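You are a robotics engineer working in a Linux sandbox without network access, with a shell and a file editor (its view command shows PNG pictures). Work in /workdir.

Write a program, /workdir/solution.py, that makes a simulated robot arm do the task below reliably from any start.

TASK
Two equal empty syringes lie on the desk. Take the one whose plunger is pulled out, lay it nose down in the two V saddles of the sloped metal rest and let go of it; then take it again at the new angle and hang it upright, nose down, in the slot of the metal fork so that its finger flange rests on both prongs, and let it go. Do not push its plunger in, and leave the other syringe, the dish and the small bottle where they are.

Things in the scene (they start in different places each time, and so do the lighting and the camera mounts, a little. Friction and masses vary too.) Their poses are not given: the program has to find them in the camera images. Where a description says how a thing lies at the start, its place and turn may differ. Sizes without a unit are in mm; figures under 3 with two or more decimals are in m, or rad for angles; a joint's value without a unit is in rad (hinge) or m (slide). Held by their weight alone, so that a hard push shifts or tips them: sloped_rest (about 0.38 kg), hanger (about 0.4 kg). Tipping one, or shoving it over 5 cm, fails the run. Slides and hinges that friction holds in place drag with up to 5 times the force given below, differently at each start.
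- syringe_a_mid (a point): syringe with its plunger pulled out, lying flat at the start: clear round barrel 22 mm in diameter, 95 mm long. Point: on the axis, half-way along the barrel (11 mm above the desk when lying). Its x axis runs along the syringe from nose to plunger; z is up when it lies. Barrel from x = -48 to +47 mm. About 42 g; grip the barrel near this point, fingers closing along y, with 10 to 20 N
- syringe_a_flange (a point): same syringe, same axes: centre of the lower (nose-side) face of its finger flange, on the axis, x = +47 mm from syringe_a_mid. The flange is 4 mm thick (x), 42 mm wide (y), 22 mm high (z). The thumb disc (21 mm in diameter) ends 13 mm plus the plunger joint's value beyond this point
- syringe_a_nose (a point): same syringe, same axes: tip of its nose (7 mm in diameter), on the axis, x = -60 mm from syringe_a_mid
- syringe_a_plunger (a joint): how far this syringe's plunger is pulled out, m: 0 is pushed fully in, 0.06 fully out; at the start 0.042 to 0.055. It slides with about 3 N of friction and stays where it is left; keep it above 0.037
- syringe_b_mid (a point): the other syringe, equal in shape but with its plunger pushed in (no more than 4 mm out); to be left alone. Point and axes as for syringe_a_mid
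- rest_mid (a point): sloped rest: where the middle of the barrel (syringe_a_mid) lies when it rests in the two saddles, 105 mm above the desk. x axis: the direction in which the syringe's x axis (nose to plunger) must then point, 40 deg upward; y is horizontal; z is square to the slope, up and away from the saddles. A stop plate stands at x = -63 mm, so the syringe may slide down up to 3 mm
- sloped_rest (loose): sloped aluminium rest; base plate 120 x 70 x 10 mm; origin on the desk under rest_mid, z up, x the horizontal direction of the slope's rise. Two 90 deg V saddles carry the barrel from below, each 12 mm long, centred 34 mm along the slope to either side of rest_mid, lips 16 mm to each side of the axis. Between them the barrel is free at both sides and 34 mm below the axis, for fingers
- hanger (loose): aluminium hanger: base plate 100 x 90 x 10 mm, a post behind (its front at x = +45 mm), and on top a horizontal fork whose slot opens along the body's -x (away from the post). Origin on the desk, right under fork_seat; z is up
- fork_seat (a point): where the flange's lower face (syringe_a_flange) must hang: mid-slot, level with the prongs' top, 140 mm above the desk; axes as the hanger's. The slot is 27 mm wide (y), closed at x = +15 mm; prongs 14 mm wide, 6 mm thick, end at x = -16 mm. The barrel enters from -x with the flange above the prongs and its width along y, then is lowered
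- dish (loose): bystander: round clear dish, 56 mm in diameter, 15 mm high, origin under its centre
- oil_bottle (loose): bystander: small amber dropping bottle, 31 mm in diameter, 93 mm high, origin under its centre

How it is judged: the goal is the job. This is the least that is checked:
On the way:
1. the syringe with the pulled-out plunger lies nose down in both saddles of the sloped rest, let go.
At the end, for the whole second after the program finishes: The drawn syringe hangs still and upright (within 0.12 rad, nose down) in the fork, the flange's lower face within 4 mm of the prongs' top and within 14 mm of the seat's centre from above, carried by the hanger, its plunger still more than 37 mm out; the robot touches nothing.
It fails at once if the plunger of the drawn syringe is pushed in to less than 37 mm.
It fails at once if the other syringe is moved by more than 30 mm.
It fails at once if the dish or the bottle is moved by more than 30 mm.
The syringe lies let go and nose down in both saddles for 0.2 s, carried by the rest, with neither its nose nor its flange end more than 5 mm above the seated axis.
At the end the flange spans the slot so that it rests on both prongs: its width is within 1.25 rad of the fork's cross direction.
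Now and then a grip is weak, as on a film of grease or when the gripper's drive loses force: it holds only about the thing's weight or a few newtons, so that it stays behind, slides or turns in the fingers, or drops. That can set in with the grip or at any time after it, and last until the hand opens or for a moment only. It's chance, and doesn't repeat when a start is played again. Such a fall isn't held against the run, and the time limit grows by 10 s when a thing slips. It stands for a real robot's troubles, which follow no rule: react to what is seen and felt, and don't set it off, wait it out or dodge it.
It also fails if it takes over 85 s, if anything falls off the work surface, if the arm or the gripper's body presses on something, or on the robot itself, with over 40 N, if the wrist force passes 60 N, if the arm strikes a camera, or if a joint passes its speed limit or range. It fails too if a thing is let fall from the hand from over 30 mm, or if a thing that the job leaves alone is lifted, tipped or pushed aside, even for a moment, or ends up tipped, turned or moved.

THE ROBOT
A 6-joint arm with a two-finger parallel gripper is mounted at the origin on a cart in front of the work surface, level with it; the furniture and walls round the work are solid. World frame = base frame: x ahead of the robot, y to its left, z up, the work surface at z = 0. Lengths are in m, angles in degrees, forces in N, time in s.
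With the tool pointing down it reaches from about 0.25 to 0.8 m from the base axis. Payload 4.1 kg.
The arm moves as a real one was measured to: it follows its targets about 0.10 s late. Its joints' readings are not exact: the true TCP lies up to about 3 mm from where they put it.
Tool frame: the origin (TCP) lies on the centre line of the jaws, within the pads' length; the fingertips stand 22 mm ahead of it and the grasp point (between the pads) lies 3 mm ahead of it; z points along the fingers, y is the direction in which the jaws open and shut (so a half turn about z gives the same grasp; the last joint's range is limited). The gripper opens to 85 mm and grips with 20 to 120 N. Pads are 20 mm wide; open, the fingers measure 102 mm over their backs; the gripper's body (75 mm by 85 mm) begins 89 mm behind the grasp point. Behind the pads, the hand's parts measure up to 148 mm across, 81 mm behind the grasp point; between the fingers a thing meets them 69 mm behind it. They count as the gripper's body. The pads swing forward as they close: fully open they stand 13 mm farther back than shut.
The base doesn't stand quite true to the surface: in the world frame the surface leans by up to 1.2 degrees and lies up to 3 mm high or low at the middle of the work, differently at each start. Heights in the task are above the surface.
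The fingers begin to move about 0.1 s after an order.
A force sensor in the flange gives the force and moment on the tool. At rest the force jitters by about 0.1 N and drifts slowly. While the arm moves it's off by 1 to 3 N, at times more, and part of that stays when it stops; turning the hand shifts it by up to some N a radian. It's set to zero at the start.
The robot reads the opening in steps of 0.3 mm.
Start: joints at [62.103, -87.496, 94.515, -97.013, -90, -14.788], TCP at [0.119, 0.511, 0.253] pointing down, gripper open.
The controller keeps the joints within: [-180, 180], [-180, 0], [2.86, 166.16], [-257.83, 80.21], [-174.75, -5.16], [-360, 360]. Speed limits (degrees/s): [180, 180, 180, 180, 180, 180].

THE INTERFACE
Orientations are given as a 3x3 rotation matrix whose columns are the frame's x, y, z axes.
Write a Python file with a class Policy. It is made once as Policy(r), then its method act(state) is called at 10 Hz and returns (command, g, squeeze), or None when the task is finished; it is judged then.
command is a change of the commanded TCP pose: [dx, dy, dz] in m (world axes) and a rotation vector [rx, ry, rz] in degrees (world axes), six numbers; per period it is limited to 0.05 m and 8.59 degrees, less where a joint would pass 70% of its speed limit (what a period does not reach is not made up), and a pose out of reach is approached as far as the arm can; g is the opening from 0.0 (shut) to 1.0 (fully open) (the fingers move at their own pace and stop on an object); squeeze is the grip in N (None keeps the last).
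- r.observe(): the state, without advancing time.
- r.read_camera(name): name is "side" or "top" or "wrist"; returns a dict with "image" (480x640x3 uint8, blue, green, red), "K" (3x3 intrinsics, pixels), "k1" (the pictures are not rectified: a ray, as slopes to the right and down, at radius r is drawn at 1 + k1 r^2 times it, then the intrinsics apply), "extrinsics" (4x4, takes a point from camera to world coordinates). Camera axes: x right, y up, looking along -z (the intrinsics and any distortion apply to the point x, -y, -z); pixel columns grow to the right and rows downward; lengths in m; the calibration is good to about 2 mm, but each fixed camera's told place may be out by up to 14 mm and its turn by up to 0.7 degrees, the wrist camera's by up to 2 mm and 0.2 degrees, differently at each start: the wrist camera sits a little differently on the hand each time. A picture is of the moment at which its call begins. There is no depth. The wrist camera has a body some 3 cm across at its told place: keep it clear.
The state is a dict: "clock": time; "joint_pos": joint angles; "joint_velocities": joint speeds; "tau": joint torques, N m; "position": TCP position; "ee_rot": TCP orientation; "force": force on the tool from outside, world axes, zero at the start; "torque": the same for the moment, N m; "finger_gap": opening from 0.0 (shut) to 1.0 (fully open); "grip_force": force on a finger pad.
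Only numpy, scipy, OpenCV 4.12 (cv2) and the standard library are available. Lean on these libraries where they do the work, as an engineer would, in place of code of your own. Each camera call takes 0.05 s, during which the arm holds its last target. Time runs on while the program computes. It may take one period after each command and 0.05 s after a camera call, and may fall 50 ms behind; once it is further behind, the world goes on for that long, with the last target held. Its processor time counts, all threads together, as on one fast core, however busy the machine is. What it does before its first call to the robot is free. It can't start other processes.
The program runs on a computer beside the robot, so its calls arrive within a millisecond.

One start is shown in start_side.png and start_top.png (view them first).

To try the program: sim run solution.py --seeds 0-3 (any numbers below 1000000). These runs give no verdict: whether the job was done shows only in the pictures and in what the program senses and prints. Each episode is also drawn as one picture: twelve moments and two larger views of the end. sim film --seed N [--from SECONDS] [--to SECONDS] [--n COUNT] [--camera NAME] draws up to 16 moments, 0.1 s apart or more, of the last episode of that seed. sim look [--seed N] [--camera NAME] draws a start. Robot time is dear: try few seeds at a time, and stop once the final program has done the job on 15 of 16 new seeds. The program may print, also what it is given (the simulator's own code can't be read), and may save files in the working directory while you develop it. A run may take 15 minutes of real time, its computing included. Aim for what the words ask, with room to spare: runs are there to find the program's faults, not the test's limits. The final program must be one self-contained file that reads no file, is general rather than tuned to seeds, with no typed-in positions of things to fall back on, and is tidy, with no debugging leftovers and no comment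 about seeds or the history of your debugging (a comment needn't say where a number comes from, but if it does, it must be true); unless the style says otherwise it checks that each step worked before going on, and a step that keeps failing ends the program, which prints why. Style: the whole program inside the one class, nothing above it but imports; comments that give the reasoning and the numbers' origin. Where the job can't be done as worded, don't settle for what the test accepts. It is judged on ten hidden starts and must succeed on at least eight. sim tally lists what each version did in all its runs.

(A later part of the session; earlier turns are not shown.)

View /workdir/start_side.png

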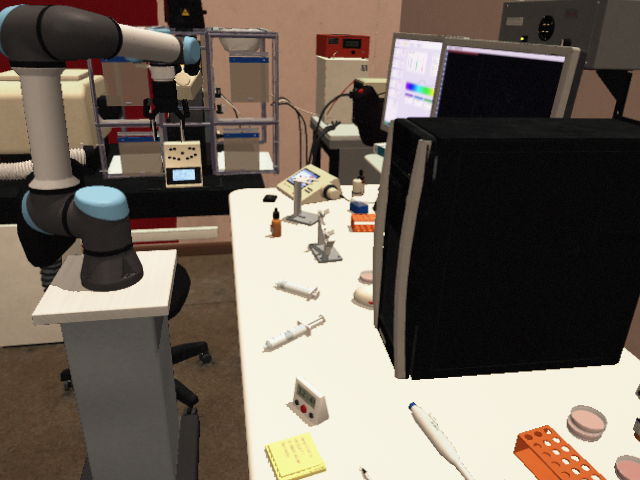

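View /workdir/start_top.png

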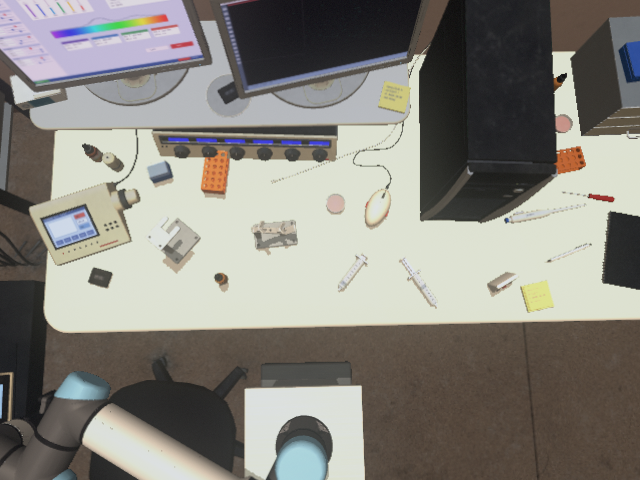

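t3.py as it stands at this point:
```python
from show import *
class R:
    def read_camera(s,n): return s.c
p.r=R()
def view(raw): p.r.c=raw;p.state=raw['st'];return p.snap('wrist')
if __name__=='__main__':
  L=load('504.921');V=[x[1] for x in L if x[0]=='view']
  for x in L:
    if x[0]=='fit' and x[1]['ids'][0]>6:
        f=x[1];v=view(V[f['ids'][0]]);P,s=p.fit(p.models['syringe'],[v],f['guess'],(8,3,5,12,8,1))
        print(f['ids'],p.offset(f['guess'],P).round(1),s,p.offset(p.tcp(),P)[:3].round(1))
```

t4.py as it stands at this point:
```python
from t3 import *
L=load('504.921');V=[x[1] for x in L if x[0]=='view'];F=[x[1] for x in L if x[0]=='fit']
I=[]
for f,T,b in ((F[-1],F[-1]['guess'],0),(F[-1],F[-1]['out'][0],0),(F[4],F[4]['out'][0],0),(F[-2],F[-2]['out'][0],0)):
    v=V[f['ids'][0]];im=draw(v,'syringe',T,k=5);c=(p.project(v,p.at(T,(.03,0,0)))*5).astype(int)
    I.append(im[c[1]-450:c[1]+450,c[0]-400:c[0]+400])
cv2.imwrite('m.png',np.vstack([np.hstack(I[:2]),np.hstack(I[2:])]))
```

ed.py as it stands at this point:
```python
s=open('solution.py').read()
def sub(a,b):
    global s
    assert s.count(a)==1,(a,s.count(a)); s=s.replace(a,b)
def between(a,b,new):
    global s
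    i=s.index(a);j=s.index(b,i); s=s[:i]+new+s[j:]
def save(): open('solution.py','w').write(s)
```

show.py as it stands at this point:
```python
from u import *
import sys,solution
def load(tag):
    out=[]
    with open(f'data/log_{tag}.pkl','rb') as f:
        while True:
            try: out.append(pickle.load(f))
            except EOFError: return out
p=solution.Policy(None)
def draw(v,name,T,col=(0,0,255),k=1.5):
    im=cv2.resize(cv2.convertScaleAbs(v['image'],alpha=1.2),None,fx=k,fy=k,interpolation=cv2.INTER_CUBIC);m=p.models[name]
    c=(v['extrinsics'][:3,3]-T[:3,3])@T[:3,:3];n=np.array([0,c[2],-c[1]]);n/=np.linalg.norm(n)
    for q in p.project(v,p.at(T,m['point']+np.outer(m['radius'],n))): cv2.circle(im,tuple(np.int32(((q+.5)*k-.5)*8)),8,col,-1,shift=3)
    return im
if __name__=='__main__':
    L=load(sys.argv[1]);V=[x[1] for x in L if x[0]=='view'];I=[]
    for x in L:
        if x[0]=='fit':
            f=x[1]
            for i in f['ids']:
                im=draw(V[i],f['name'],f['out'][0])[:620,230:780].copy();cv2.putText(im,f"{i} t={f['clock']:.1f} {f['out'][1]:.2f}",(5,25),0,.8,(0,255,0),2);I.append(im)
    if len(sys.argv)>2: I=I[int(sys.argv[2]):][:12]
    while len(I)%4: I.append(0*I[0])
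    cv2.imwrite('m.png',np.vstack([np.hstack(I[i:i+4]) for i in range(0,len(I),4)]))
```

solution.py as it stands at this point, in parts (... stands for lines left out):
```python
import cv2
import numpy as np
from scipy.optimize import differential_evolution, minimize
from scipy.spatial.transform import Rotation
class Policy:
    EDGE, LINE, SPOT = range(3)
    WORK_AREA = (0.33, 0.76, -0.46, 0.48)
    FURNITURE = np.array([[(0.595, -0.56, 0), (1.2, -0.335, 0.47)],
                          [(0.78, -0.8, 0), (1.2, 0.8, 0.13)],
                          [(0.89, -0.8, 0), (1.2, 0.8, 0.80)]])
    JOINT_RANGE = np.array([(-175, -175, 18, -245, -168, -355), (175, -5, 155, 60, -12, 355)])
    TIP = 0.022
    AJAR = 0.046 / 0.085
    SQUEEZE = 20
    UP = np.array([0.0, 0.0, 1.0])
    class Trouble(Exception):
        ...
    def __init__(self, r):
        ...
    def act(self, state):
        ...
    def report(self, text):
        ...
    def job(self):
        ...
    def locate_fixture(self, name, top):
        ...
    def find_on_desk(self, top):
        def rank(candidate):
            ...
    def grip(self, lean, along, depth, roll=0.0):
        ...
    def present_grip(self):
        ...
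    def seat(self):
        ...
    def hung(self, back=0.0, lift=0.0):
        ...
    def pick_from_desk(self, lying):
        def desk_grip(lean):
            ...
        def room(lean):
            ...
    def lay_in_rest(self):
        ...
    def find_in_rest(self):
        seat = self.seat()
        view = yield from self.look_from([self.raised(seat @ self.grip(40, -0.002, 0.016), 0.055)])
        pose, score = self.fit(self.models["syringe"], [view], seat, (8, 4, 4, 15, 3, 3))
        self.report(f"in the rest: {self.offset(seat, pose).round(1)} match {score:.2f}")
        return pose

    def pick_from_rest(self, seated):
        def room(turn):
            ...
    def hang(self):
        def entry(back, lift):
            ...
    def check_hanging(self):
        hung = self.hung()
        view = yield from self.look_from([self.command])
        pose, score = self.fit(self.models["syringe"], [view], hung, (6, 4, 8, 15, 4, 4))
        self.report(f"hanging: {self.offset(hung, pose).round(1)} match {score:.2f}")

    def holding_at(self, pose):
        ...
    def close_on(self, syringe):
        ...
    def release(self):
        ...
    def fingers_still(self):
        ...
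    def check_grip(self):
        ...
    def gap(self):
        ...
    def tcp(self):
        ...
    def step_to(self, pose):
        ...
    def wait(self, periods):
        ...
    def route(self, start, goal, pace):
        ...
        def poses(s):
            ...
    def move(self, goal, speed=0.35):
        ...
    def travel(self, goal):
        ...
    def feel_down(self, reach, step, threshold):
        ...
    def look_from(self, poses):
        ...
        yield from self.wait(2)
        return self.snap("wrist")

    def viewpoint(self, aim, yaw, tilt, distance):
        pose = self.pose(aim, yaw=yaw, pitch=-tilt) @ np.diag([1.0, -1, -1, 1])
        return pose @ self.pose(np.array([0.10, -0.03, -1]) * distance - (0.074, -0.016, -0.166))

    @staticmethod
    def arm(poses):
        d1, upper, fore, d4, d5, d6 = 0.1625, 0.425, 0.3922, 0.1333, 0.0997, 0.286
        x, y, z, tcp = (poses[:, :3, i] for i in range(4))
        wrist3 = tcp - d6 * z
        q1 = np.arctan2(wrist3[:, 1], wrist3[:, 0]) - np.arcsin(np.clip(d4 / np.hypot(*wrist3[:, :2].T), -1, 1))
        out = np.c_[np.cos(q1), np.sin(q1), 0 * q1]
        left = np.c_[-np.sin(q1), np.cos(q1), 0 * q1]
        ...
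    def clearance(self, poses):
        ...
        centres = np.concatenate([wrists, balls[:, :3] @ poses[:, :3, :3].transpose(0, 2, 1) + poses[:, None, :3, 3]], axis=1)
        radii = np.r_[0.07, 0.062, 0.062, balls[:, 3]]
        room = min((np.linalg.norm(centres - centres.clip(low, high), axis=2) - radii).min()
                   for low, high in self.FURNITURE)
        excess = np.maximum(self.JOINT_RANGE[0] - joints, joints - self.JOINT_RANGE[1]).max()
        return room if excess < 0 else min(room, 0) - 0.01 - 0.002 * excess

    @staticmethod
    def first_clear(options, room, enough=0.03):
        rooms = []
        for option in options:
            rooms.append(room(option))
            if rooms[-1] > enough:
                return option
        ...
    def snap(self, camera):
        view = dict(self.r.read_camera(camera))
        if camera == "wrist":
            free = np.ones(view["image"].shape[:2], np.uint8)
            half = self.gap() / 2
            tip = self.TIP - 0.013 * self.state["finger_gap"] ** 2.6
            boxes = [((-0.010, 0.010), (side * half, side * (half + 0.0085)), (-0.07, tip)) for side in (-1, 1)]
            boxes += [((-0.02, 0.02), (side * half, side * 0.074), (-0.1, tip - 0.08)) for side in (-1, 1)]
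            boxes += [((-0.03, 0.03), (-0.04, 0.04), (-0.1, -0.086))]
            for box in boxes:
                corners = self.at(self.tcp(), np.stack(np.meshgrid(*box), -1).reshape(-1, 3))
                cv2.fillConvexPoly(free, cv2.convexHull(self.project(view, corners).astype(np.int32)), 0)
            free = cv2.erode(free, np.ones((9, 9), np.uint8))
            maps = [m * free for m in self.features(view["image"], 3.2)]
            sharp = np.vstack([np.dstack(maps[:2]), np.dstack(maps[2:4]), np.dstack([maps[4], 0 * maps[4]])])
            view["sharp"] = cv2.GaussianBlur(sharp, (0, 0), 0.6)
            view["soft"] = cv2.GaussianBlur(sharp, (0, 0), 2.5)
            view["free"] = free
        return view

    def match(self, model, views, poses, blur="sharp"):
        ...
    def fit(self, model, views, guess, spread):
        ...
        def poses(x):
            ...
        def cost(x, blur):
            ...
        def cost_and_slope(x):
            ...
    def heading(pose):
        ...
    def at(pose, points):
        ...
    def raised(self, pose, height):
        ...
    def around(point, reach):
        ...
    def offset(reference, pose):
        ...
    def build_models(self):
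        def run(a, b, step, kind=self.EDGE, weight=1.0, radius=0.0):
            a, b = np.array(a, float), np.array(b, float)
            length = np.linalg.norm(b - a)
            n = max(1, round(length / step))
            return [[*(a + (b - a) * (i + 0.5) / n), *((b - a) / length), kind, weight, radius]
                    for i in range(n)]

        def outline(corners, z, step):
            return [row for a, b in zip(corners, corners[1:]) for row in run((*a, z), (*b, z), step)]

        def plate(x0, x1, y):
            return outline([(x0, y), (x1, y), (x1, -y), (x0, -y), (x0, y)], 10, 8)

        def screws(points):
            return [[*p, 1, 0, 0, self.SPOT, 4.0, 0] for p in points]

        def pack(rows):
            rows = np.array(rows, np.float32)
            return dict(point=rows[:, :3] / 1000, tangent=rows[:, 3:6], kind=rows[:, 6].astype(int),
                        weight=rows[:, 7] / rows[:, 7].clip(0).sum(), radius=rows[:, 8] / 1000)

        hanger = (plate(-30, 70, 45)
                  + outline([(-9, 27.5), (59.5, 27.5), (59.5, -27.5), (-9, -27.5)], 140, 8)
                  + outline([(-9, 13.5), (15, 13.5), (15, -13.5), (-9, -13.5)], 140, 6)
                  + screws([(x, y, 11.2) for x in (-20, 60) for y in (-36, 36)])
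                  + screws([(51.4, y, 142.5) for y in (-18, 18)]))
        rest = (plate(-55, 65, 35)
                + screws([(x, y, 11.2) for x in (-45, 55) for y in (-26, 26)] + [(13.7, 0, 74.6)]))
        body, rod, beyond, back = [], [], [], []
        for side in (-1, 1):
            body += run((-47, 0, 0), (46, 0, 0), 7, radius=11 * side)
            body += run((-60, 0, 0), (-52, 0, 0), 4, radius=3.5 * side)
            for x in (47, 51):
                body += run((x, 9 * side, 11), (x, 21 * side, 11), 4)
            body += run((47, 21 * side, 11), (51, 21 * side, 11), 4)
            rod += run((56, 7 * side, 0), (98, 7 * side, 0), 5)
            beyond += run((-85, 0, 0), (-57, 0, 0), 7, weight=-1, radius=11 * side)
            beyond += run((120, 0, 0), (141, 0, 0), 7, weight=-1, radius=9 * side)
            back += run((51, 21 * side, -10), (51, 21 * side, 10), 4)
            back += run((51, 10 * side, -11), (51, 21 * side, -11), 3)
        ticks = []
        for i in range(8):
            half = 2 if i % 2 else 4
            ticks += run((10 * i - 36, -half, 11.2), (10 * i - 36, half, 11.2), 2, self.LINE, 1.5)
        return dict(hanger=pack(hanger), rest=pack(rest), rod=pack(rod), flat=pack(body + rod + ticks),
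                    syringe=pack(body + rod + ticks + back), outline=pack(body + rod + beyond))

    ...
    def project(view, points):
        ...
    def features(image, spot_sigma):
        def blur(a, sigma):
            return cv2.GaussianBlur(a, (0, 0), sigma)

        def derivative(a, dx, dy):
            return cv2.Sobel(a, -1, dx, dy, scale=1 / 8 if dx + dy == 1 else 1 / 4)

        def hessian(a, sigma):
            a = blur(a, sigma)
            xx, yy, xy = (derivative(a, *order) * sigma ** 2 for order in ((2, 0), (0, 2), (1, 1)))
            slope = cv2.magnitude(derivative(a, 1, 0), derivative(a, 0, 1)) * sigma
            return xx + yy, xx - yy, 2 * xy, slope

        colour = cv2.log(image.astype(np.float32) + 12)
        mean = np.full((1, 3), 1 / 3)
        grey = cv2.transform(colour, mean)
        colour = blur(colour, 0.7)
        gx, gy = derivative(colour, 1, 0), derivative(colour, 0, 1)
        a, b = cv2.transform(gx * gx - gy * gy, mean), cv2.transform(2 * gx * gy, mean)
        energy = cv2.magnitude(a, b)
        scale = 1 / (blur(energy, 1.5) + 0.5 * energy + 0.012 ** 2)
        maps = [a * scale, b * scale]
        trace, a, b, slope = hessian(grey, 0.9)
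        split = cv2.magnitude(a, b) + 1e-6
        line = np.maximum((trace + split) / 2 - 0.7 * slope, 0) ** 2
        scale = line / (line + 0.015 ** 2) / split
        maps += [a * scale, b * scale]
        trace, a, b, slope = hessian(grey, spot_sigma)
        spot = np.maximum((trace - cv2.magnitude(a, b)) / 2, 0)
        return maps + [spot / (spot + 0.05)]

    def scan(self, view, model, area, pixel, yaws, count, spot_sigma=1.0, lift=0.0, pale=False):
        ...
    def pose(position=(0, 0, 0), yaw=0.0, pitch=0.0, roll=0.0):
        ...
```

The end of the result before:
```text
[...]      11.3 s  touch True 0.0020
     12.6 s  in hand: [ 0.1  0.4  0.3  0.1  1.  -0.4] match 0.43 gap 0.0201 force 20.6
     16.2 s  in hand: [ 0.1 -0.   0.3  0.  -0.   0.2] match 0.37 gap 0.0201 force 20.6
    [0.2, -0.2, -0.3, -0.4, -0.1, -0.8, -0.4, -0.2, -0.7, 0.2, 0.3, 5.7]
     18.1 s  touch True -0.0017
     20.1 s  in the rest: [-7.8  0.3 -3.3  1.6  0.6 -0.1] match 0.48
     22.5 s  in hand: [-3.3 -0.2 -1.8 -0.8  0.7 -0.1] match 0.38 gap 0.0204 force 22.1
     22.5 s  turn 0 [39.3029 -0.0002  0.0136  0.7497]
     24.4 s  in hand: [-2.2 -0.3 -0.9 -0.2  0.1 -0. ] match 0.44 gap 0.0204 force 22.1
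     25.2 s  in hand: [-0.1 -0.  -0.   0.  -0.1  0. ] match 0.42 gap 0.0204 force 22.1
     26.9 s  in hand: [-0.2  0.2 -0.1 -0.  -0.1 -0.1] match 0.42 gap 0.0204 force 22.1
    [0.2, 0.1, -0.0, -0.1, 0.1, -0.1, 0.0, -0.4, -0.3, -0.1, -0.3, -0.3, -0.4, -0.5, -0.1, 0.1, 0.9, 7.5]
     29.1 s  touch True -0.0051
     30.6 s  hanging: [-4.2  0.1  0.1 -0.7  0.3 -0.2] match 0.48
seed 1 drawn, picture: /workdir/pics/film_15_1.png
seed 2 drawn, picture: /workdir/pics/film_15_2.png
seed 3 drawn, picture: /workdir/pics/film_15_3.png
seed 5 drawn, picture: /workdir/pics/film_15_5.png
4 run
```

```bash
cd /workdir; cat > t4.py <<'E'
from t3 import *
L=load('774405');V=[x[1] for x in L if x[0]=='view'];F=[x[1] for x in L if x[0]=='fit']
I=[]
for f,T,b in ((F[-1],F[-1]['guess'],0),(F[-1],F[-1]['out'][0],0),(F[4],F[4]['out'][0],0),(F[-3],F[-3]['out'][0],0)):
    v=V[f['ids'][0]];im=draw(v,'syringe',T,k=5);c=(p.project(v,p.at(T,(.03,0,0)))*5).astype(int)
    I.append(im[c[1]-450:c[1]+450,c[0]-400:c[0]+400])
cv2.imwrite('m.png',np.vstack([np.hstack(I[:2]),np.hstack(I[2:])]))
E
python3 t4.py
```

View /workdir/m.png

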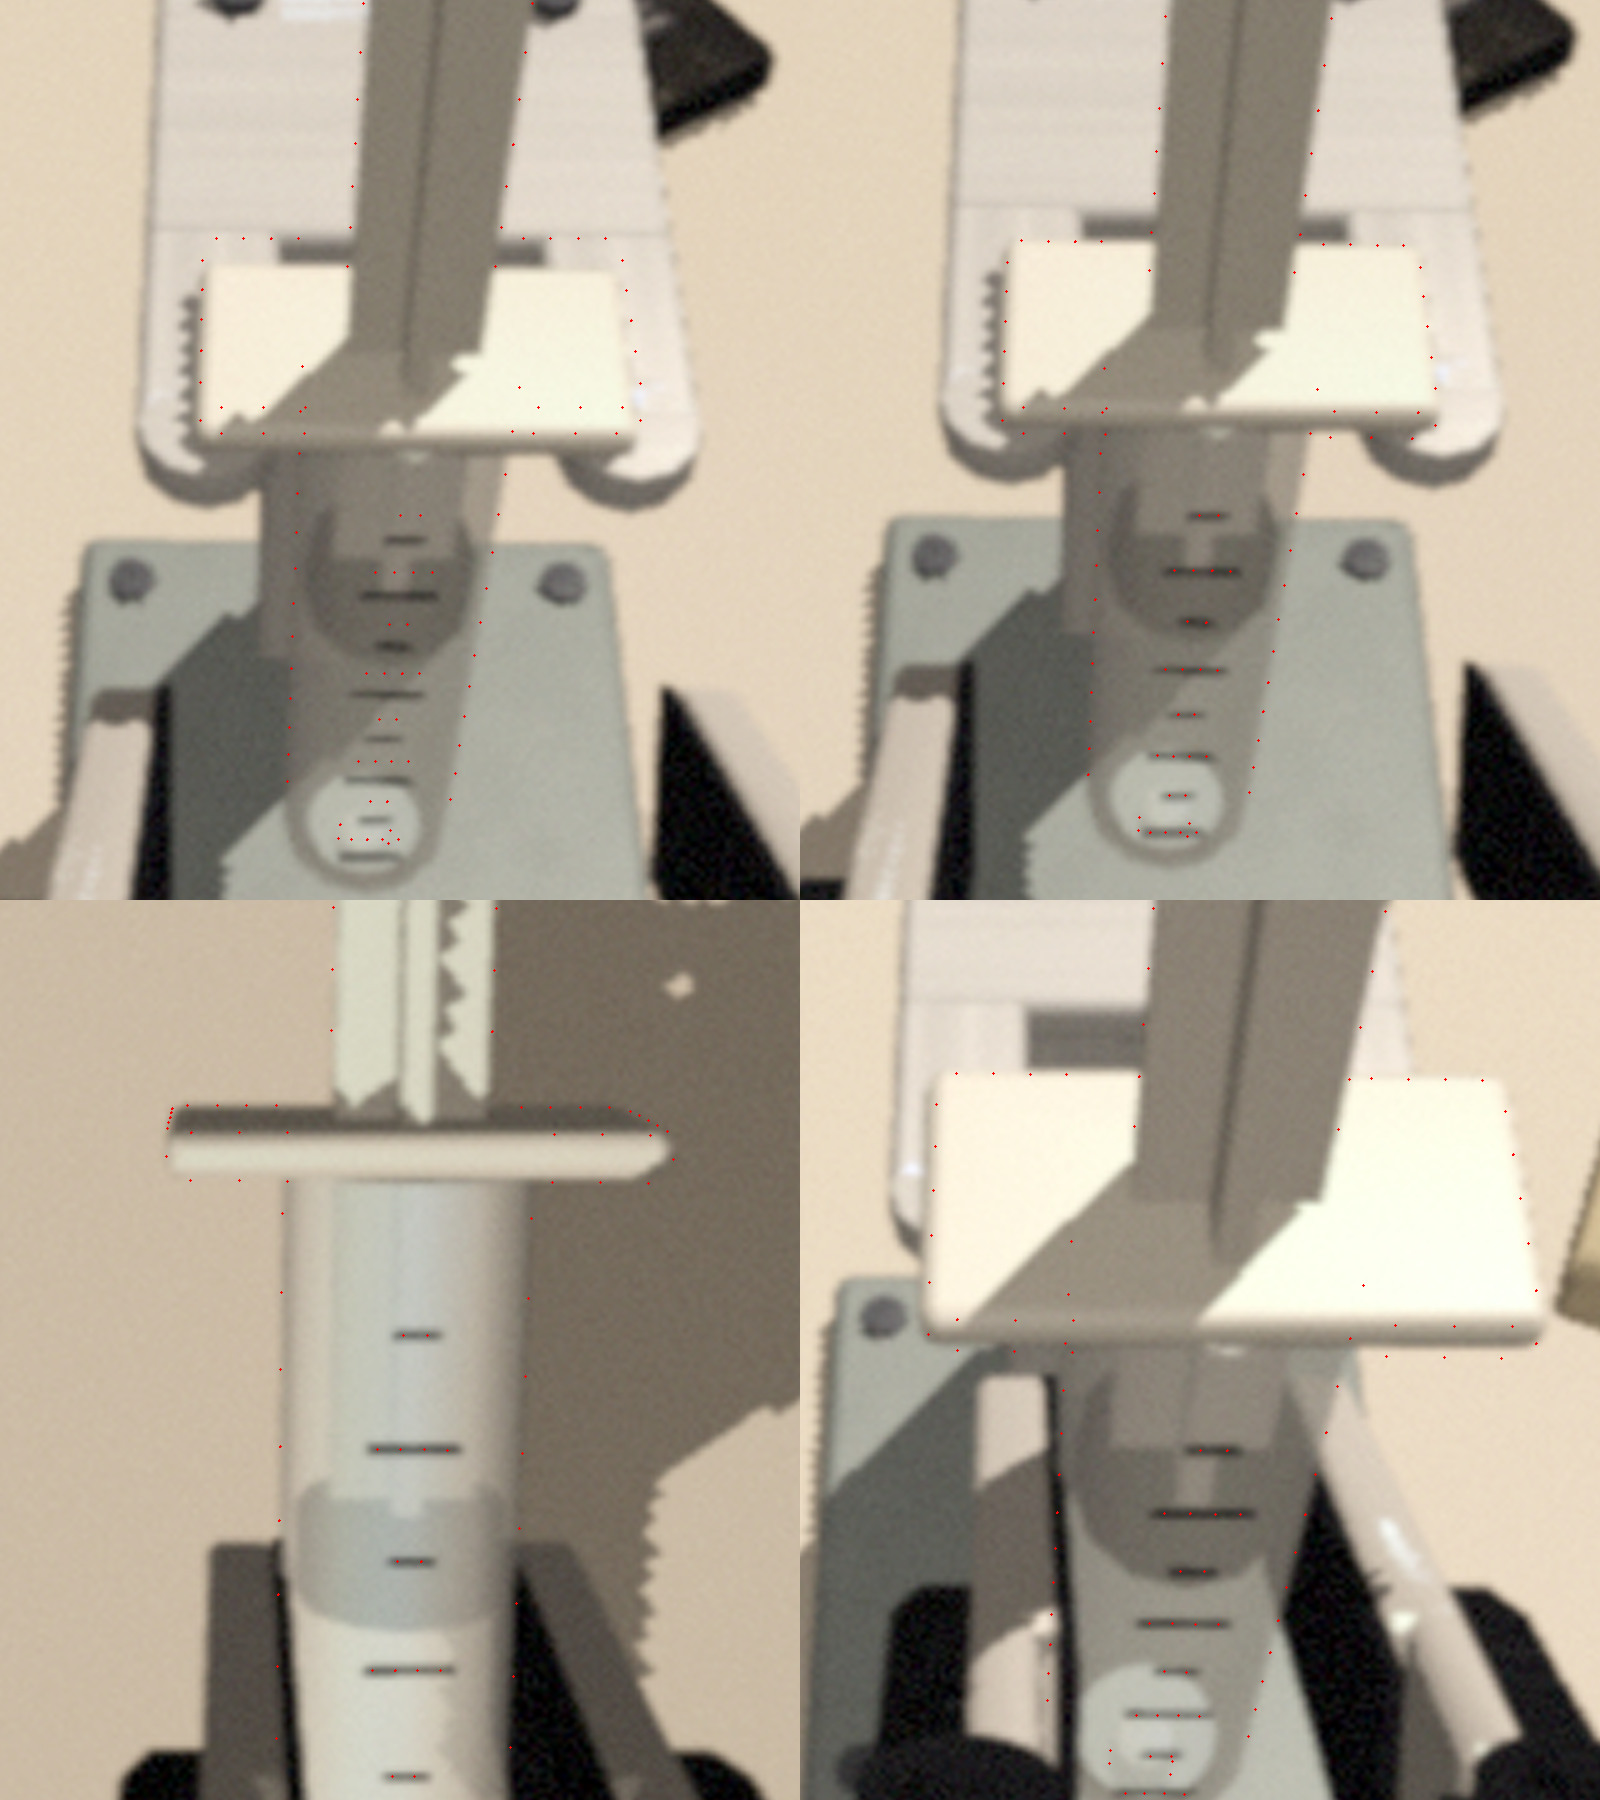

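```bash
cd /workdir; cat > t5.py <<'E'
from t3 import *
from scipy.optimize import minimize
from scipy.spatial.transform import Rotation as Rot
def mk(q):
    rod,bar,fw,fz,x0,x1,tk,fzb,fwb=q;rows=[]
    def run(a,b,step,kind=0,weight=1,radius=0):
        a,b=np.array(a,float),np.array(b,float);l=np.linalg.norm(b-a);n=max(1,round(l/step))
        for i in range(n): rows.append([*(a+(b-a)*(i+.5)/n),*((b-a)/l),kind,weight,radius])
    for s in (-1,1):
        run((-47,0,0),(46,0,0),7,radius=bar*s)
        for x in (x0,x1): run((x,9*s,fz),(x,20*s,fz),4)
        run((47,fw*s,fz),(51,fw*s,fz),4);run((56,rod*s,0),(98,rod*s,0),5)
        run((x1,fwb*s,-10),(x1,fwb*s,10),4);run((x1,10*s,-fzb),(x1,20*s,-fzb),3)
    for i in range(8):
        h=2 if i%2 else 4;run((10*i+tk,-h,11.2),(10*i+tk,h,11.2),2,1,1.5)
    rows=np.array(rows,np.float32)
    return dict(point=rows[:,:3]/1000,tangent=rows[:,3:6],kind=rows[:,6].astype(int),weight=rows[:,7]/rows[:,7].sum(),radius=rows[:,8]/1000)
D=[]
for t in ('774405','121371','681372'):
    L=load(t);V=[x[1] for x in L if x[0]=='view'];F=[x[1] for x in L if x[0]=='fit'][2:]
    for i,f in enumerate(F):
        T=f['out'][0];last=i==len(F)-1
        if last:
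            o=p.offset(f['guess'],T);T=f['guess']@p.pose((0,o[1]/1e3,(o[2]+2.2)/1e3),roll=o[3])
        D.append([view(V[f['ids'][0]]),T,last,i,f['guess']])
q=np.array([6.6,10.8,20.8,10.8,47.2,50.8,-36,10.8,20.8])
for it in range(5):
    m=mk(q)
    for d in D: d[1],s=p.fit(m,[d[0]],d[1],(0,2,3,3,0,0) if d[2] else (4,1,3,2,2,1))
    def c(x): m=mk(x);return -np.mean([p.match(m,[d[0]],d[1][None])[0] for d in D])
    r=minimize(c,q,method='Powell',bounds=[(a-.5,a+.5) for a in q],options=dict(maxfev=300,xtol=.03));q=r.x;print(q,r.fun)
m=mk(q)
for d in D:
    T,s=p.fit(m,[d[0]],d[1],(8,3,5,10,5,2))
    if d[3] in (4,) or d[2]: print(d[3],p.offset(d[4],T).round(1),s)
E
python3 t5.py
```

```text
[  6.74    10.7117  21.2887  10.5087  47.6519  50.7792 -36.0293  10.7821  20.776 ] -0.46630388
[  6.7477  10.6954  21.3234  10.495   47.6971  50.7545 -36.0276  10.8022  20.7459] -0.47034237
[  6.755   10.6959  21.3289  10.5078  47.6996  50.7519 -36.0308  10.8063  20.7431] -0.47094595
[  6.7518  10.6875  21.3192  10.5062  47.721   50.7489 -36.0299  10.812   20.73  ] -0.47147024
[  6.7516  10.6928  21.3153  10.5042  47.7201  50.724  -36.029   10.834   20.7289] -0.4718093
4 [-7.5  0.1 -3.1  1.   0.5  0. ] 0.5333094
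9 [-3.2  0.2  0.7 -0.5  0.1 -0.2] 0.5582505
4 [-6.3  1.6 -2.8  4.   1.4 -2.7] 0.545681
9 [-3.5 -0.3  0.8 -0.4  0.3 -0.1] 0.57290936
4 [-6.3  1.2 -1.6  5.7  3.  -1.4] 0.5703795
9 [-2.4 -0.1 -0.1 -0.8  0.4 -0.1] 0.53211653
```

```bash
cd /workdir; cat > t6.py <<'E'
from t3 import *
for t in ('774405','121371','681372'):
    L=load(t);V=[x[1] for x in L if x[0]=='view'];F=[x[1] for x in L if x[0]=='fit']
    H,R=F[0]['out'][0],F[1]['out'][0]
    for n,T,ids in (('hanger',H,(1,2,-4,-3,-1)),('rest',R,(3,4,8,9,10))):
        for i in ids:
            P,s=p.fit(p.models[n],[view(V[i])],T,(6,6,8,0,0,2));print(t,n,i,p.offset(T,P).round(1),round(s,2))
E
python3 t6.py
```

```text
774405 hanger 1 [-0.1  0.4 -0.   0.  -0.  -0.2] 0.6
774405 hanger 2 [ 0.9 -0.2 -1.1  0.  -0.   0. ] 0.62
774405 hanger -4 [ 0.2 -0.3  1.2  0.  -0.   0.4] 0.15
774405 hanger -3 [ 0.8  0.1 -1.5  0.  -0.   0. ] 0.22
774405 hanger -1 [-0.2  0.3 -0.2  0.  -0.  -0.6] 0.33
774405 rest 3 [ 0.4 -0.  -0.  -0.  -0.   0.1] 0.65
774405 rest 4 [-1.3  0.6  2.1 -0.  -0.  -0.1] 0.55
774405 rest 8 [ 0.6 -0.3  0.2 -0.  -0.   0.7] 0.12
774405 rest 9 [ 0.9  0.9 -1.8 -0.  -0.   0. ] 0.43
774405 rest 10 [ 0.6  0.2 -0.2 -0.  -0.  -0.6] 0.31
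121371 hanger 1 [ 0.1  0.2 -1.2 -0.   0.   0.4] 0.54
121371 hanger 2 [-3.4 -0.2  3.7 -0.   0.   0.1] 0.62
121371 hanger -4 [ 0.6 -0.4  1.2 -0.  -0.   0.6] 0.16
121371 hanger -3 [-0.4 -0.1 -0.2 -0.   0.   0.1] 0.24
121371 hanger -1 [-0.8  0.1 -0.2 -0.  -0.  -0.3] 0.34
121371 rest 3 [ 0.5  0.1 -3.   0.  -0.   0.3] 0.65
121371 rest 4 [-0.5 -0.   0.7  0.  -0.   0. ] 0.56
121371 rest 8 [ 0.8 -1.6 -0.3  0.  -0.   1.2] 0.03
121371 rest 9 [ 1.4  1.9 -3.4  0.  -0.  -1.5] 0.43
121371 rest 10 [ 1.1  2.2 -3.2 -0.  -0.  -1.2] 0.38
681372 hanger 1 [-0.   0.  -0.1 -0.   0.  -0.1] 0.59
681372 hanger 2 [ 0.1 -0.1 -0.  -0.   0.  -0. ] 0.63
681372 hanger -4 [ 0.1 -0.3  0.4 -0.   0.   0.7] 0.23
681372 hanger -3 [-0.  0. -0. -0. -0.  0.] 0.28
681372 hanger -1 [-1.1  0.1 -1.   0.  -0.   0. ] 0.34
681372 rest 3 [ 0.8 -0.1  0.  -0.   0.   0. ] 0.66
681372 rest 4 [-0.5  0.5  1.3 -0.   0.  -0. ] 0.52
681372 rest 8 [-0.2 -1.9  0.9 -0.   0.   1. ] 0.05
681372 rest 9 [ 1.7  0.3 -3.9 -0.   0.  -0.3] 0.47
681372 rest 10 [ 2.1  0.1 -4.5 -0.   0.  -0.1] 0.48
```

```bash
cd /workdir; python3 - <<'E'
s=open('t5.py').read()
s=s.replace("for d in D: d[1],s=","for d in D: d[1],s=").replace("for d in D])","for d in D if d[2]])").replace("(0,2,3,3,0,0)","(0,2,4,3,0,0)")
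s=s.replace("q=np.array([6.6,10.8,20.8,10.8,47.2,50.8,-36,10.8,20.8])","q=np.array([6.6,10.7,21,10.5,47.6,50.7,-36,10.8,20.4])")
s=s.replace("    if d[3] in (4,) or d[2]: print","    print")
open('t5.py','w').write(s)
E
python3 t5.py
```

```text
[  6.5722  10.631   21.0016  10.6897  48.0843  50.2219 -35.9421  10.5783  20.1845] -0.5474286
[  6.5817  10.6318  20.9889  10.801   48.5279  50.1187 -35.9441  10.6929  20.2123] -0.5493724
[  6.5641  10.6255  21.1069  10.673   49.0216  50.0105 -35.9424  10.7874  20.1937] -0.55193985
[  6.5896  10.5917  20.9921  10.8008  49.4868  49.9071 -35.9488  10.8184  20.2191] -0.5577967
[  6.6024  10.5957  20.9663  10.8991  49.7876  49.9072 -35.965   10.7911  20.215 ] -0.5597155
0 [-0.6  2.3 -2.9  5.9  1.1 -1.6] 0.5768846
1 [-0.6 -0.3 -0.   5.6  3.  -0.3] 0.6096467
2 [ 1.5  0.9  3.1  0.7 -0.4 -0.3] 0.44179133
3 [-0.8 -0.2 -1.2  0.   1.3  0.2] 0.40706897
4 [-3.9  0.5 -1.1  1.9 -0.1 -0. ] 0.5567307
5 [ 0.2  0.1 -0.5 -0.9 -0.7  0.1] 0.4505125
6 [ 3.1  0.1  1.4 -0.1 -1.   0.2] 0.45117962
7 [ 5.   0.3  2.3  0.4 -1.1  0.3] 0.44157594
8 [ 4.5  0.3  2.   0.7 -1.   0.2] 0.46133074
9 [-1.2  0.4  1.9 -0.6 -0.3 -0.1] 0.57880473
0 [ 0.1  0.7 -0.2 -2.5 -1.5 -1.1] 0.56350225
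1 [-0.8  0.3  1.2 -3.5  3.7 -0.3] 0.569147
2 [-1.   1.1  1.8 -2.6  6.  -0.6] 0.42009538
3 [ 1.2  0.   5.2 -0.8  0.4  0.1] 0.351575
4 [-4.9  1.5 -1.9  2.4  0.8 -2.5] 0.51336056
5 [ 1.9  1.  -0.   0.5  0.1 -0.6] 0.38135445
6 [ 2.3  0.1  1.2  0.1 -0.7 -0.1] 0.40252984
7 [ 4.3  0.7  2.   0.6 -0.9 -0.1] 0.40497124
8 [ 5.1  0.3  2.4  0.2 -1.2  0.4] 0.4418782
9 [ 0.  -0.1  3.  -0.  -0.  -0. ] 0.5830546
0 [-0.8  0.3 -4.7  1.4  0.1 -1.2] 0.5988741
1 [ 1.8 -0.   4.1 -1.3 -0.7  0.3] 0.6610566
2 [-0.9 -0.1 -1.5 -2.8  3.7  0.2] 0.4426765
3 [-1.5 -0.5 -3.1  0.1  2.3 -0.2] 0.45682657
4 [-3.5  1.4 -0.1  5.9  2.4 -1.3] 0.5439076
5 [ 0.5  0.5  0.   0.7  2.2 -0.9] 0.29121408
6 [ 2.2  0.3  1.1 -0.8  0.5 -0.2] 0.338438
7 [ 4.5  1.3  1.9 -0.1 -0.9  0.5] 0.32513174
8 [ 4.2  0.8  1.9 -0.5 -0.8  0.6] 0.33572754
9 [0.2 0.6 1.5 0.9 0.  0. ] 0.5495539
```

```bash
cd /workdir; python3 - <<'E'
from ed import *
between("        body, rod, beyond, back","    @staticmethod\n    def project",'''        barrel, nose, rod, rim, back, beyond, ticks = ([] for _ in range(7))
        for side in (-1, 1):
            barrel += run((-47, 0, 0), (46, 0, 0), 7, radius=10.65 * side)
            nose += run((-60, 0, 0), (-52, 0, 0), 4, radius=3.5 * side)
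            rod += run((56, 6.65 * side, 0), (98, 6.65 * side, 0), 5)
            for x in (47.2, 50.8):
                rim += run((x, 9 * side, 10.7), (x, 21 * side, 10.7), 4)
            rim += run((47, 21 * side, 10.7), (51, 21 * side, 10.7), 4)
            back += run((47.8, 9 * side, 10.8), (47.8, 20 * side, 10.8), 3)
            back += run((50, 20.3 * side, -10), (50, 20.3 * side, 10), 4)
            back += run((50, 10 * side, -10.8), (50, 20 * side, -10.8), 3)
            beyond += run((-85, 0, 0), (-57, 0, 0), 7, weight=-1, radius=11 * side)
            beyond += run((120, 0, 0), (141, 0, 0), 7, weight=-1, radius=9 * side)
        for i in range(8):
            half = 2 if i % 2 else 4
            ticks += run((10 * i - 36, -half, 11.2), (10 * i - 36, half, 11.2), 2, self.LINE, 1.5)
        return dict(hanger=pack(hanger), rest=pack(rest), rod=pack(rod),
                    outline=pack(barrel + nose + rod + rim + beyond),
                    flat=pack(barrel + nose + rod + rim + ticks),
                    steep=pack(barrel + rod + back + ticks))

''')
import ed
ed.s=ed.s.replace('self.models["syringe"]','self.models["steep"]')
save()
E
cat > t7.py <<'E'
from t3 import *
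for t in ('774405','121371','681372'):
    L=load(t);V=[x[1] for x in L if x[0]=='view'];F=[x[1] for x in L if x[0]=='fit'][4:]
    for i,f in enumerate(F):
        v=view(V[f['ids'][0]]);g=f['guess']
        T,s=p.fit(p.models['flat' if i<2 else 'steep'],[v],g,(10,3,7,10,9,2));p.held=np.linalg.inv(p.tcp())@T
        print(i,p.offset(g,T).round(1) if i in (2,7) else ('grip',(np.array(p.present_grip())*(1,1e3,1e3,1)).round(1),round(p.held[1,3]*1e3,1),round(p.held[1,0]*57,1)),round(s,2))
E
python3 t7.py
```

```text
0 ('grip', array([-1.5,  0.2,  7. , -1.5]), np.float64(-0.5), np.float64(0.6)) 0.44
1 ('grip', array([-0.2, -0.4,  8. , -0.9]), np.float64(-0.2), np.float64(-0.0)) 0.43
2 [-4.1  0.4 -1.3  1.3 -0.1  0. ] 0.55
3 ('grip', array([40.2, -2.1, 15. ,  1.8]), np.float64(-0.3), np.float64(-0.1)) 0.47
4 ('grip', array([40.2, -1.7, 14.8,  1.1]), np.float64(-0.0), np.float64(-0.2)) 0.47
5 ('grip', array([40. , -1.2, 14.4,  1. ]), np.float64(-0.1), np.float64(-0.0)) 0.44
6 ('grip', array([39.9, -1.2, 14.4,  1.5]), np.float64(-0.2), np.float64(-0.1)) 0.46
7 [-1.2  0.4  1.9 -0.9 -0.3 -0.1] 0.56
0 ('grip', array([-2. ,  0.7,  7.2,  1.6]), np.float64(-1.3), np.float64(0.6)) 0.42
1 ('grip', array([-2.2,  1.1,  6.2,  2.1]), np.float64(-1.1), np.float64(0.7)) 0.35
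2 [-1.6  1.6 -0.1  3.3  0.5 -2. ] 0.54
3 ('grip', array([39.8, -3.7, 15.6,  0.1]), np.float64(-2.2), np.float64(0.7)) 0.39
4 ('grip', array([39.8, -2.6, 14.7,  0. ]), np.float64(-1.9), np.float64(0.6)) 0.4
5 ('grip', array([39.6, -2. , 14.2,  0.1]), np.float64(-1.9), np.float64(0.7)) 0.43
6 ('grip', array([39.3, -1.7, 13.9, -0.1]), np.float64(-1.7), np.float64(0.6)) 0.42
7 [-1.3 -0.2  2.1 -0.3  0.1 -0.1] 0.55
0 ('grip', array([-1.6,  0.1,  7.9, -0.3]), np.float64(-0.1), np.float64(-0.0)) 0.49
1 ('grip', array([-2.8,  0.6,  7.4,  0.4]), np.float64(-0.2), np.float64(-0.1)) 0.42
2 [-2.9  1.5  0.3  5.7  2.3 -1.2] 0.58
3 ('grip', array([ 37.8,  -2.3,  16.3, -18.6]), np.float64(-0.2), np.float64(0.2)) 0.3
4 ('grip', array([ 37.4,  -2. ,  16.6, -17.7]), np.float64(-0.3), np.float64(0.0)) 0.33
5 ('grip', array([ 38. ,  -2.7,  17.3, -18.5]), np.float64(-0.7), np.float64(0.0)) 0.33
6 ('grip', array([ 37.9,  -2.4,  16.9, -17.5]), np.float64(-0.4), np.float64(-0.1)) 0.34
7 [-0.5  0.4  1.  -0.1  0.2 -0. ] 0.54
```

```bash
cd /workdir; cat > t8.py <<'E'
from t3 import *
I=[]
for t in ('774405','121371','681372'):
    L=load(t);V=[x[1] for x in L if x[0]=='view'];F=[x[1] for x in L if x[0]=='fit'][4:]
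    for i,f in enumerate(F[:2]):
        v=view(V[f['ids'][0]]);g=F[0]['guess'];st=V[F[0]['ids'][0]]['st'];T0=np.eye(4);T0[:3,:3]=st['ee_rot'];T0[:3,3]=st['position'];g=p.tcp()@np.linalg.inv(T0)@g
        o=[]
        for a in range(-4,12,2):
            T,s=p.fit(p.models['flat'],[v],g@p.pose(pitch=a),(5,3,6,6,0,2));o.append(s)
            if i==0 and a in (0,6): I.append(draw(v,'flat',T,k=2.5)[:1050,750:1050])
        print(t,np.round(o,3))
cv2.imwrite('m.png',np.hstack(I))
E
python3 t8.py
```

View /workdir/m.png

```text
774405 [0.393 0.419 0.437 0.433 0.403 0.379 0.357 0.334]
774405 [0.33  0.396 0.427 0.403 0.347 0.322 0.285 0.257]
121371 [0.31  0.36  0.405 0.42  0.413 0.405 0.39  0.37 ]
121371 [0.289 0.357 0.364 0.361 0.335 0.326 0.302 0.28 ]
681372 [0.383 0.455 0.483 0.488 0.475 0.414 0.382 0.358]
681372 [0.391 0.436 0.442 0.427 0.383 0.334 0.326 0.297]
```

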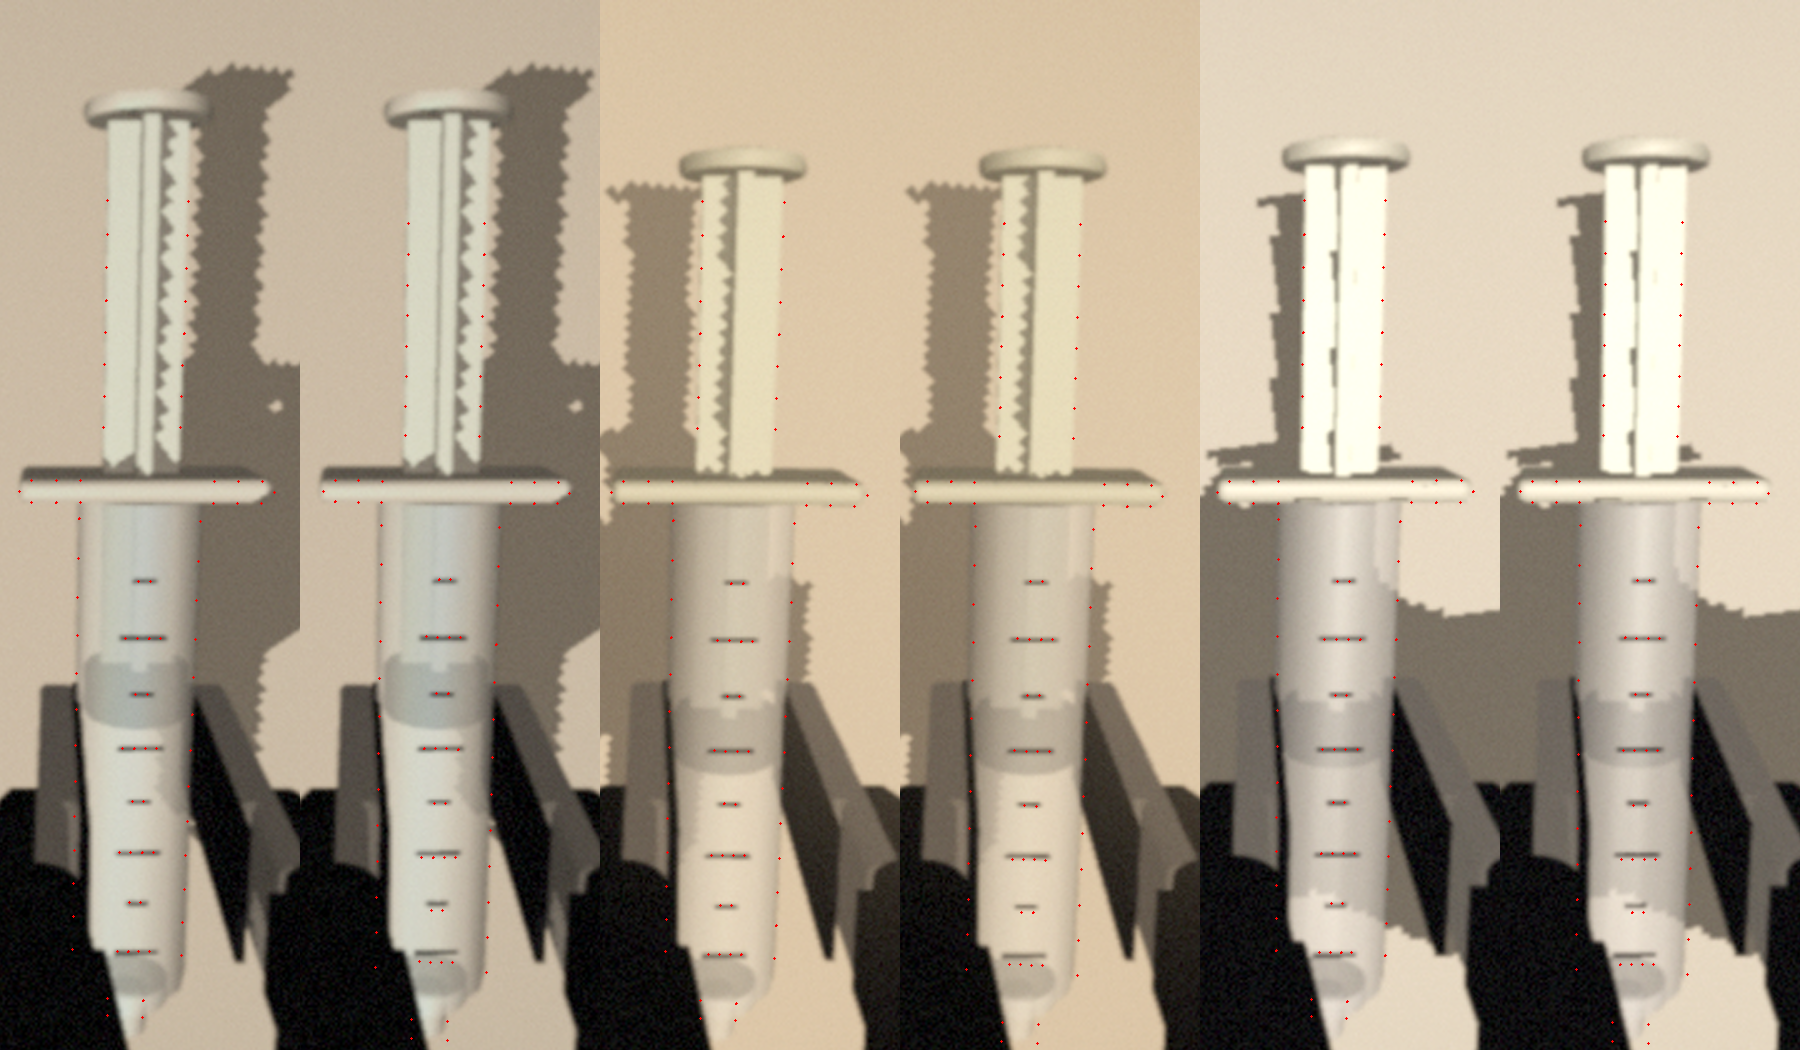

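```bash
cd /workdir; python3 - <<'E'
from ed import *
sub("(side * half, side * 0.074), (-0.1, tip - 0.08))","(side * (half + 0.004), side * (half + 0.035)), (-0.1, tip - 0.085))")
sub("((-0.03, 0.03), (-0.04, 0.04), (-0.1, -0.086))","((-0.03, 0.01), (-0.04, 0.04), (-0.1, -0.086))")
sub("(side * half, side * (half + 0.0085))","(side * (half + 0.001), side * (half + 0.0085))")
sub("np.ones((9, 9), np.uint8)","np.ones((7, 7), np.uint8)")
sub("scale = line / (line + 0.015 ** 2) / split","scale = line / (blur(line, 1.5) + 0.4 * line + 0.012 ** 2) / split")
save()
E
python3 t8.py; python3 t7.py; python3 - <<'E'
from t3 import *
L=load('681372');V=[x[1] for x in L if x[0]=='view'];I=[]
for i in (5,6,7,11):
    v=view(V[i]);im=cv2.convertScaleAbs(v['image'],alpha=1.3,beta=20);im[v['free']==0,2]+=70;I.append(im)
cv2.imwrite('m.png',np.vstack([np.hstack(I[:2]),np.hstack(I[2:])]))
E
```

View /workdir/m.png

```text
774405 [0.45  0.498 0.617 0.63  0.575 0.479 0.43  0.362]
774405 [0.427 0.505 0.602 0.58  0.478 0.427 0.376 0.244]
121371 [0.378 0.499 0.586 0.618 0.563 0.487 0.451 0.419]
121371 [0.358 0.465 0.559 0.577 0.514 0.432 0.403 0.303]
681372 [0.462 0.522 0.61  0.661 0.622 0.535 0.469 0.421]
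681372 [0.42  0.535 0.588 0.56  0.474 0.438 0.377 0.348]
0 ('grip', array([-1.6,  0.3,  6.8, -0.8]), np.float64(0.0), np.float64(0.2)) 0.64
1 ('grip', array([-1. ,  0. ,  7.3,  0.5]), np.float64(0.1), np.float64(-0.2)) 0.6
2 [-4.1  0.5 -1.2  1.8 -0.1 -0. ] 0.63
3 ('grip', array([40.1, -1.7, 14.7,  0.9]), np.float64(-0.2), np.float64(-0.1)) 0.6
4 ('grip', array([40.1, -1.6, 14.9,  0.3]), np.float64(-0.2), np.float64(-0.1)) 0.61
5 ('grip', array([40. , -1.2, 14.5,  0.5]), np.float64(-0.1), np.float64(-0.0)) 0.59
6 ('grip', array([39.8, -0.8, 14.2,  1.2]), np.float64(-0.0), np.float64(-0.1)) 0.61
7 [-1.   0.5  2.  -0.9 -0.3 -0.2] 0.64
0 ('grip', array([-1.9,  0.8,  6.7,  0.6]), np.float64(-1.5), np.float64(0.8)) 0.62
1 ('grip', array([-2.3,  1.3,  5.9, -0.5]), np.float64(-1.8), np.float64(1.1)) 0.56
2 [-1.3  1.6  0.   3.5  0.5 -2. ] 0.61
3 ('grip', array([39.4, -2.9, 14.9,  0.1]), np.float64(-1.8), np.float64(0.7)) 0.57
4 ('grip', array([39.7, -2.5, 14.8,  0.2]), np.float64(-1.9), np.float64(0.6)) 0.54
5 ('grip', array([39.5, -1.8, 14.1,  0.2]), np.float64(-1.8), np.float64(0.6)) 0.56
6 ('grip', array([39.4, -1.6, 13.9, -0. ]), np.float64(-1.8), np.float64(0.6)) 0.57
7 [-1.2 -0.2  2.3 -0.3  0.2 -0.1] 0.62
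0 ('grip', array([-2. ,  0.3,  7.5, -0.7]), np.float64(-0.4), np.float64(0.3)) 0.67
1 ('grip', array([-3. ,  0.9,  6.5,  2.1]), np.float64(0.1), np.float64(-0.3)) 0.51
2 [-4.   1.3 -0.4  5.6  2.6 -1.3] 0.65
3 ('grip', array([ 37.1,  -1.6,  16.1, -18.2]), np.float64(-0.3), np.float64(0.4)) 0.46
4 ('grip', array([ 37.2,  -1.7,  16.6, -18.2]), np.float64(-0.5), np.float64(0.2)) 0.49
5 ('grip', array([ 37.3,  -2. ,  17.1, -18.6]), np.float64(-0.8), np.float64(0.2)) 0.48
6 ('grip', array([ 37.2,  -1.6,  16.7, -18.5]), np.float64(-0.6), np.float64(0.2)) 0.49
7 [-0.5  0.1  1.  -0.   0.2  0.2] 0.58
```

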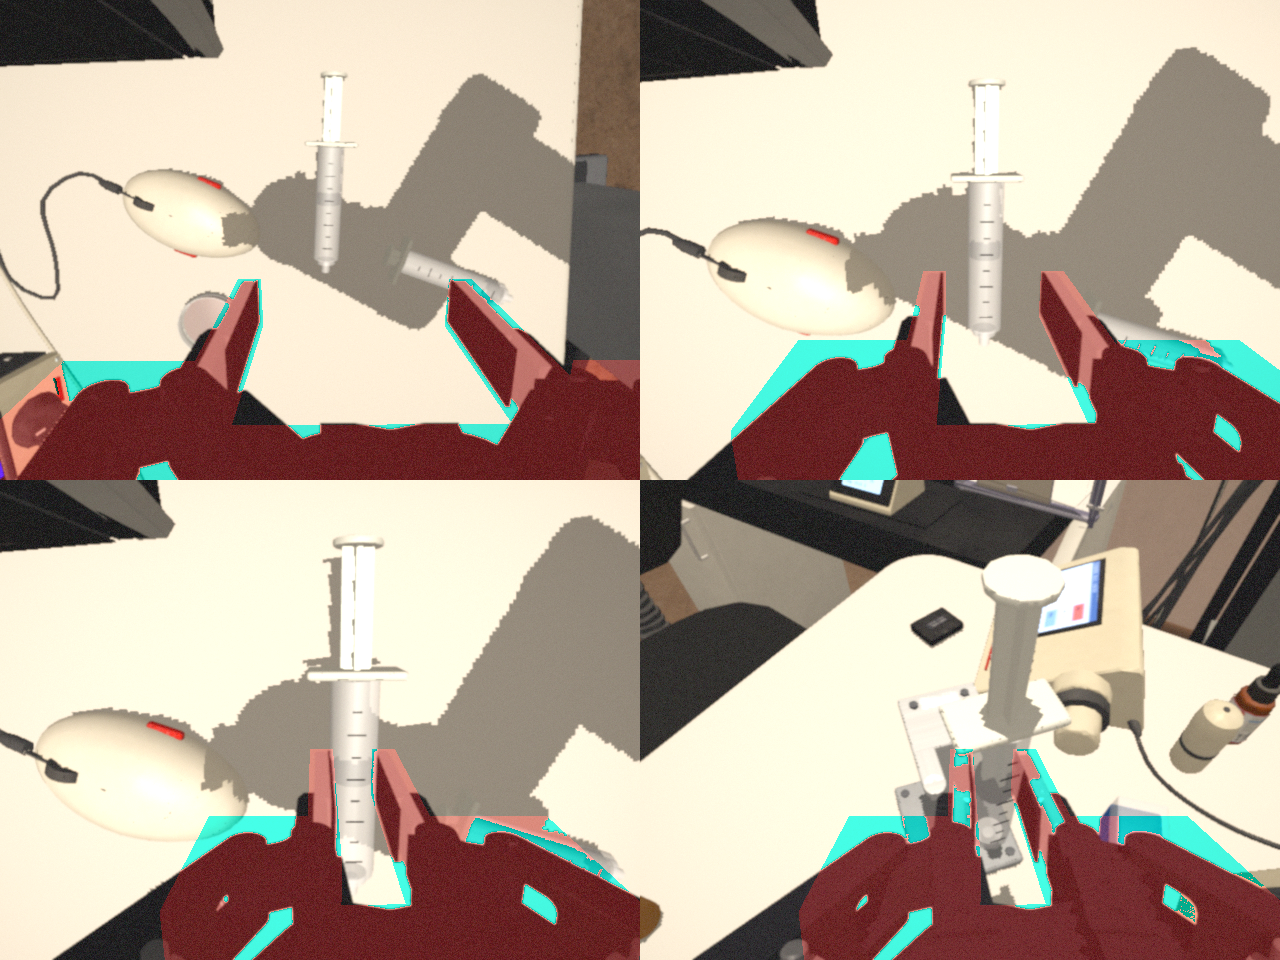

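```bash
cd /workdir; cat > tr.py <<'E'
from show import *
a,b=map(float,sys.argv[2:4])
for x in load(sys.argv[1]):
    if x[0]=='st' and a<=x[1]['clock']<=b:
        s=x[1];print('%.2f'%s['clock'],(s['position']*1e3).round(1),'gap %.1f'%(s['finger_gap']*85),'grip %.1f'%s['grip_force'],s['force'].round(1),round(x[3],2))
E
python3 tr.py 614276 12.7 16; python3 tr.py 774405 11.3 12.6
```

```text
12.75 [ 454.3 -347.2   16.1] gap 46.1 grip 0.0 [ 2.9 -6.   0.1] 0.54
12.85 [ 454.3 -347.2   17.1] gap 46.1 grip 0.0 [ 2.8 -5.9  0.4] 0.54
12.95 [ 454.4 -347.3   17.9] gap 46.1 grip 0.0 [ 3.  -6.   0.1] 0.0
13.05 [ 454.4 -347.3   18. ] gap 46.1 grip 0.0 [ 3.2 -5.8  0.1] 0.0
13.15 [ 454.3 -347.3   18. ] gap 32.6 grip 0.0 [ 3.  -5.9 -0. ] 0.0
13.25 [ 454.4 -347.3   18.2] gap 20.1 grip 20.9 [ 3.2 -5.8  1.8] 0.0
13.35 [ 454.4 -347.3   18.2] gap 20.1 grip 21.0 [ 3.3 -5.7  2. ] 0.0
13.45 [ 454.2 -347.2   19.2] gap 20.1 grip 20.8 [ 3.4 -6.  -1.1] 0.0
13.55 [ 454.2 -347.1   24.5] gap 21.8 grip 2.0 [ 2.6 -6.2 -0.2] 0.0
13.65 [ 454.3 -347.3   33.7] gap 17.3 grip 2.5 [ 2.2 -6.3  2.4] 0.0
13.75 [ 454.4 -347.3   43.7] gap 0.3 grip 0.0 [ 4.4 -7.   0.1] 0.0
11.35 [475.1 -53.7  22.2] gap 46.1 grip 0.0 [-3.3 -1.2 -0. ] 0.54
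11.45 [475.1 -53.7  22.9] gap 46.1 grip 0.0 [-3.6 -1.3  0.2] 0.0
11.55 [475.1 -53.7  23.1] gap 46.1 grip 0.0 [-3.5 -1.1  0.2] 0.0
11.65 [475.1 -53.7  23.1] gap 32.6 grip 0.0 [-3.6 -1.3  0.2] 0.0
11.75 [475.2 -53.8  23.2] gap 20.1 grip 20.9 [-3.9 -0.3  4.7] 0.0
11.85 [475.2 -53.8  23.2] gap 20.1 grip 20.9 [-3.8 -0.6  3.4] 0.0
11.95 [475.  -53.7  24.2] gap 20.1 grip 20.6 [-3.  -0.9  0.2] 0.0
12.05 [474.9 -53.7  29.6] gap 20.1 grip 20.6 [-2.7 -1.  -1.4] 0.0
12.15 [475.1 -53.7  38.8] gap 20.1 grip 20.6 [-2.7  0.4 -1.3] 0.0
12.25 [475.1 -53.7  48.7] gap 20.1 grip 20.6 [-2.2 -1.1 -1.3] 0.0
12.35 [475.3 -53.8  57.6] gap 20.1 grip 20.6 [-2.6 -0.8  0.3] 0.0
12.45 [475.3 -53.8  62.2] gap 20.1 grip 20.6 [-3.1 -0.9 -0.1] 0.0
12.55 [475.2 -53.7  63. ] gap 20.1 grip 20.6 [-3.1 -1.3 -1. ] 0.0
```

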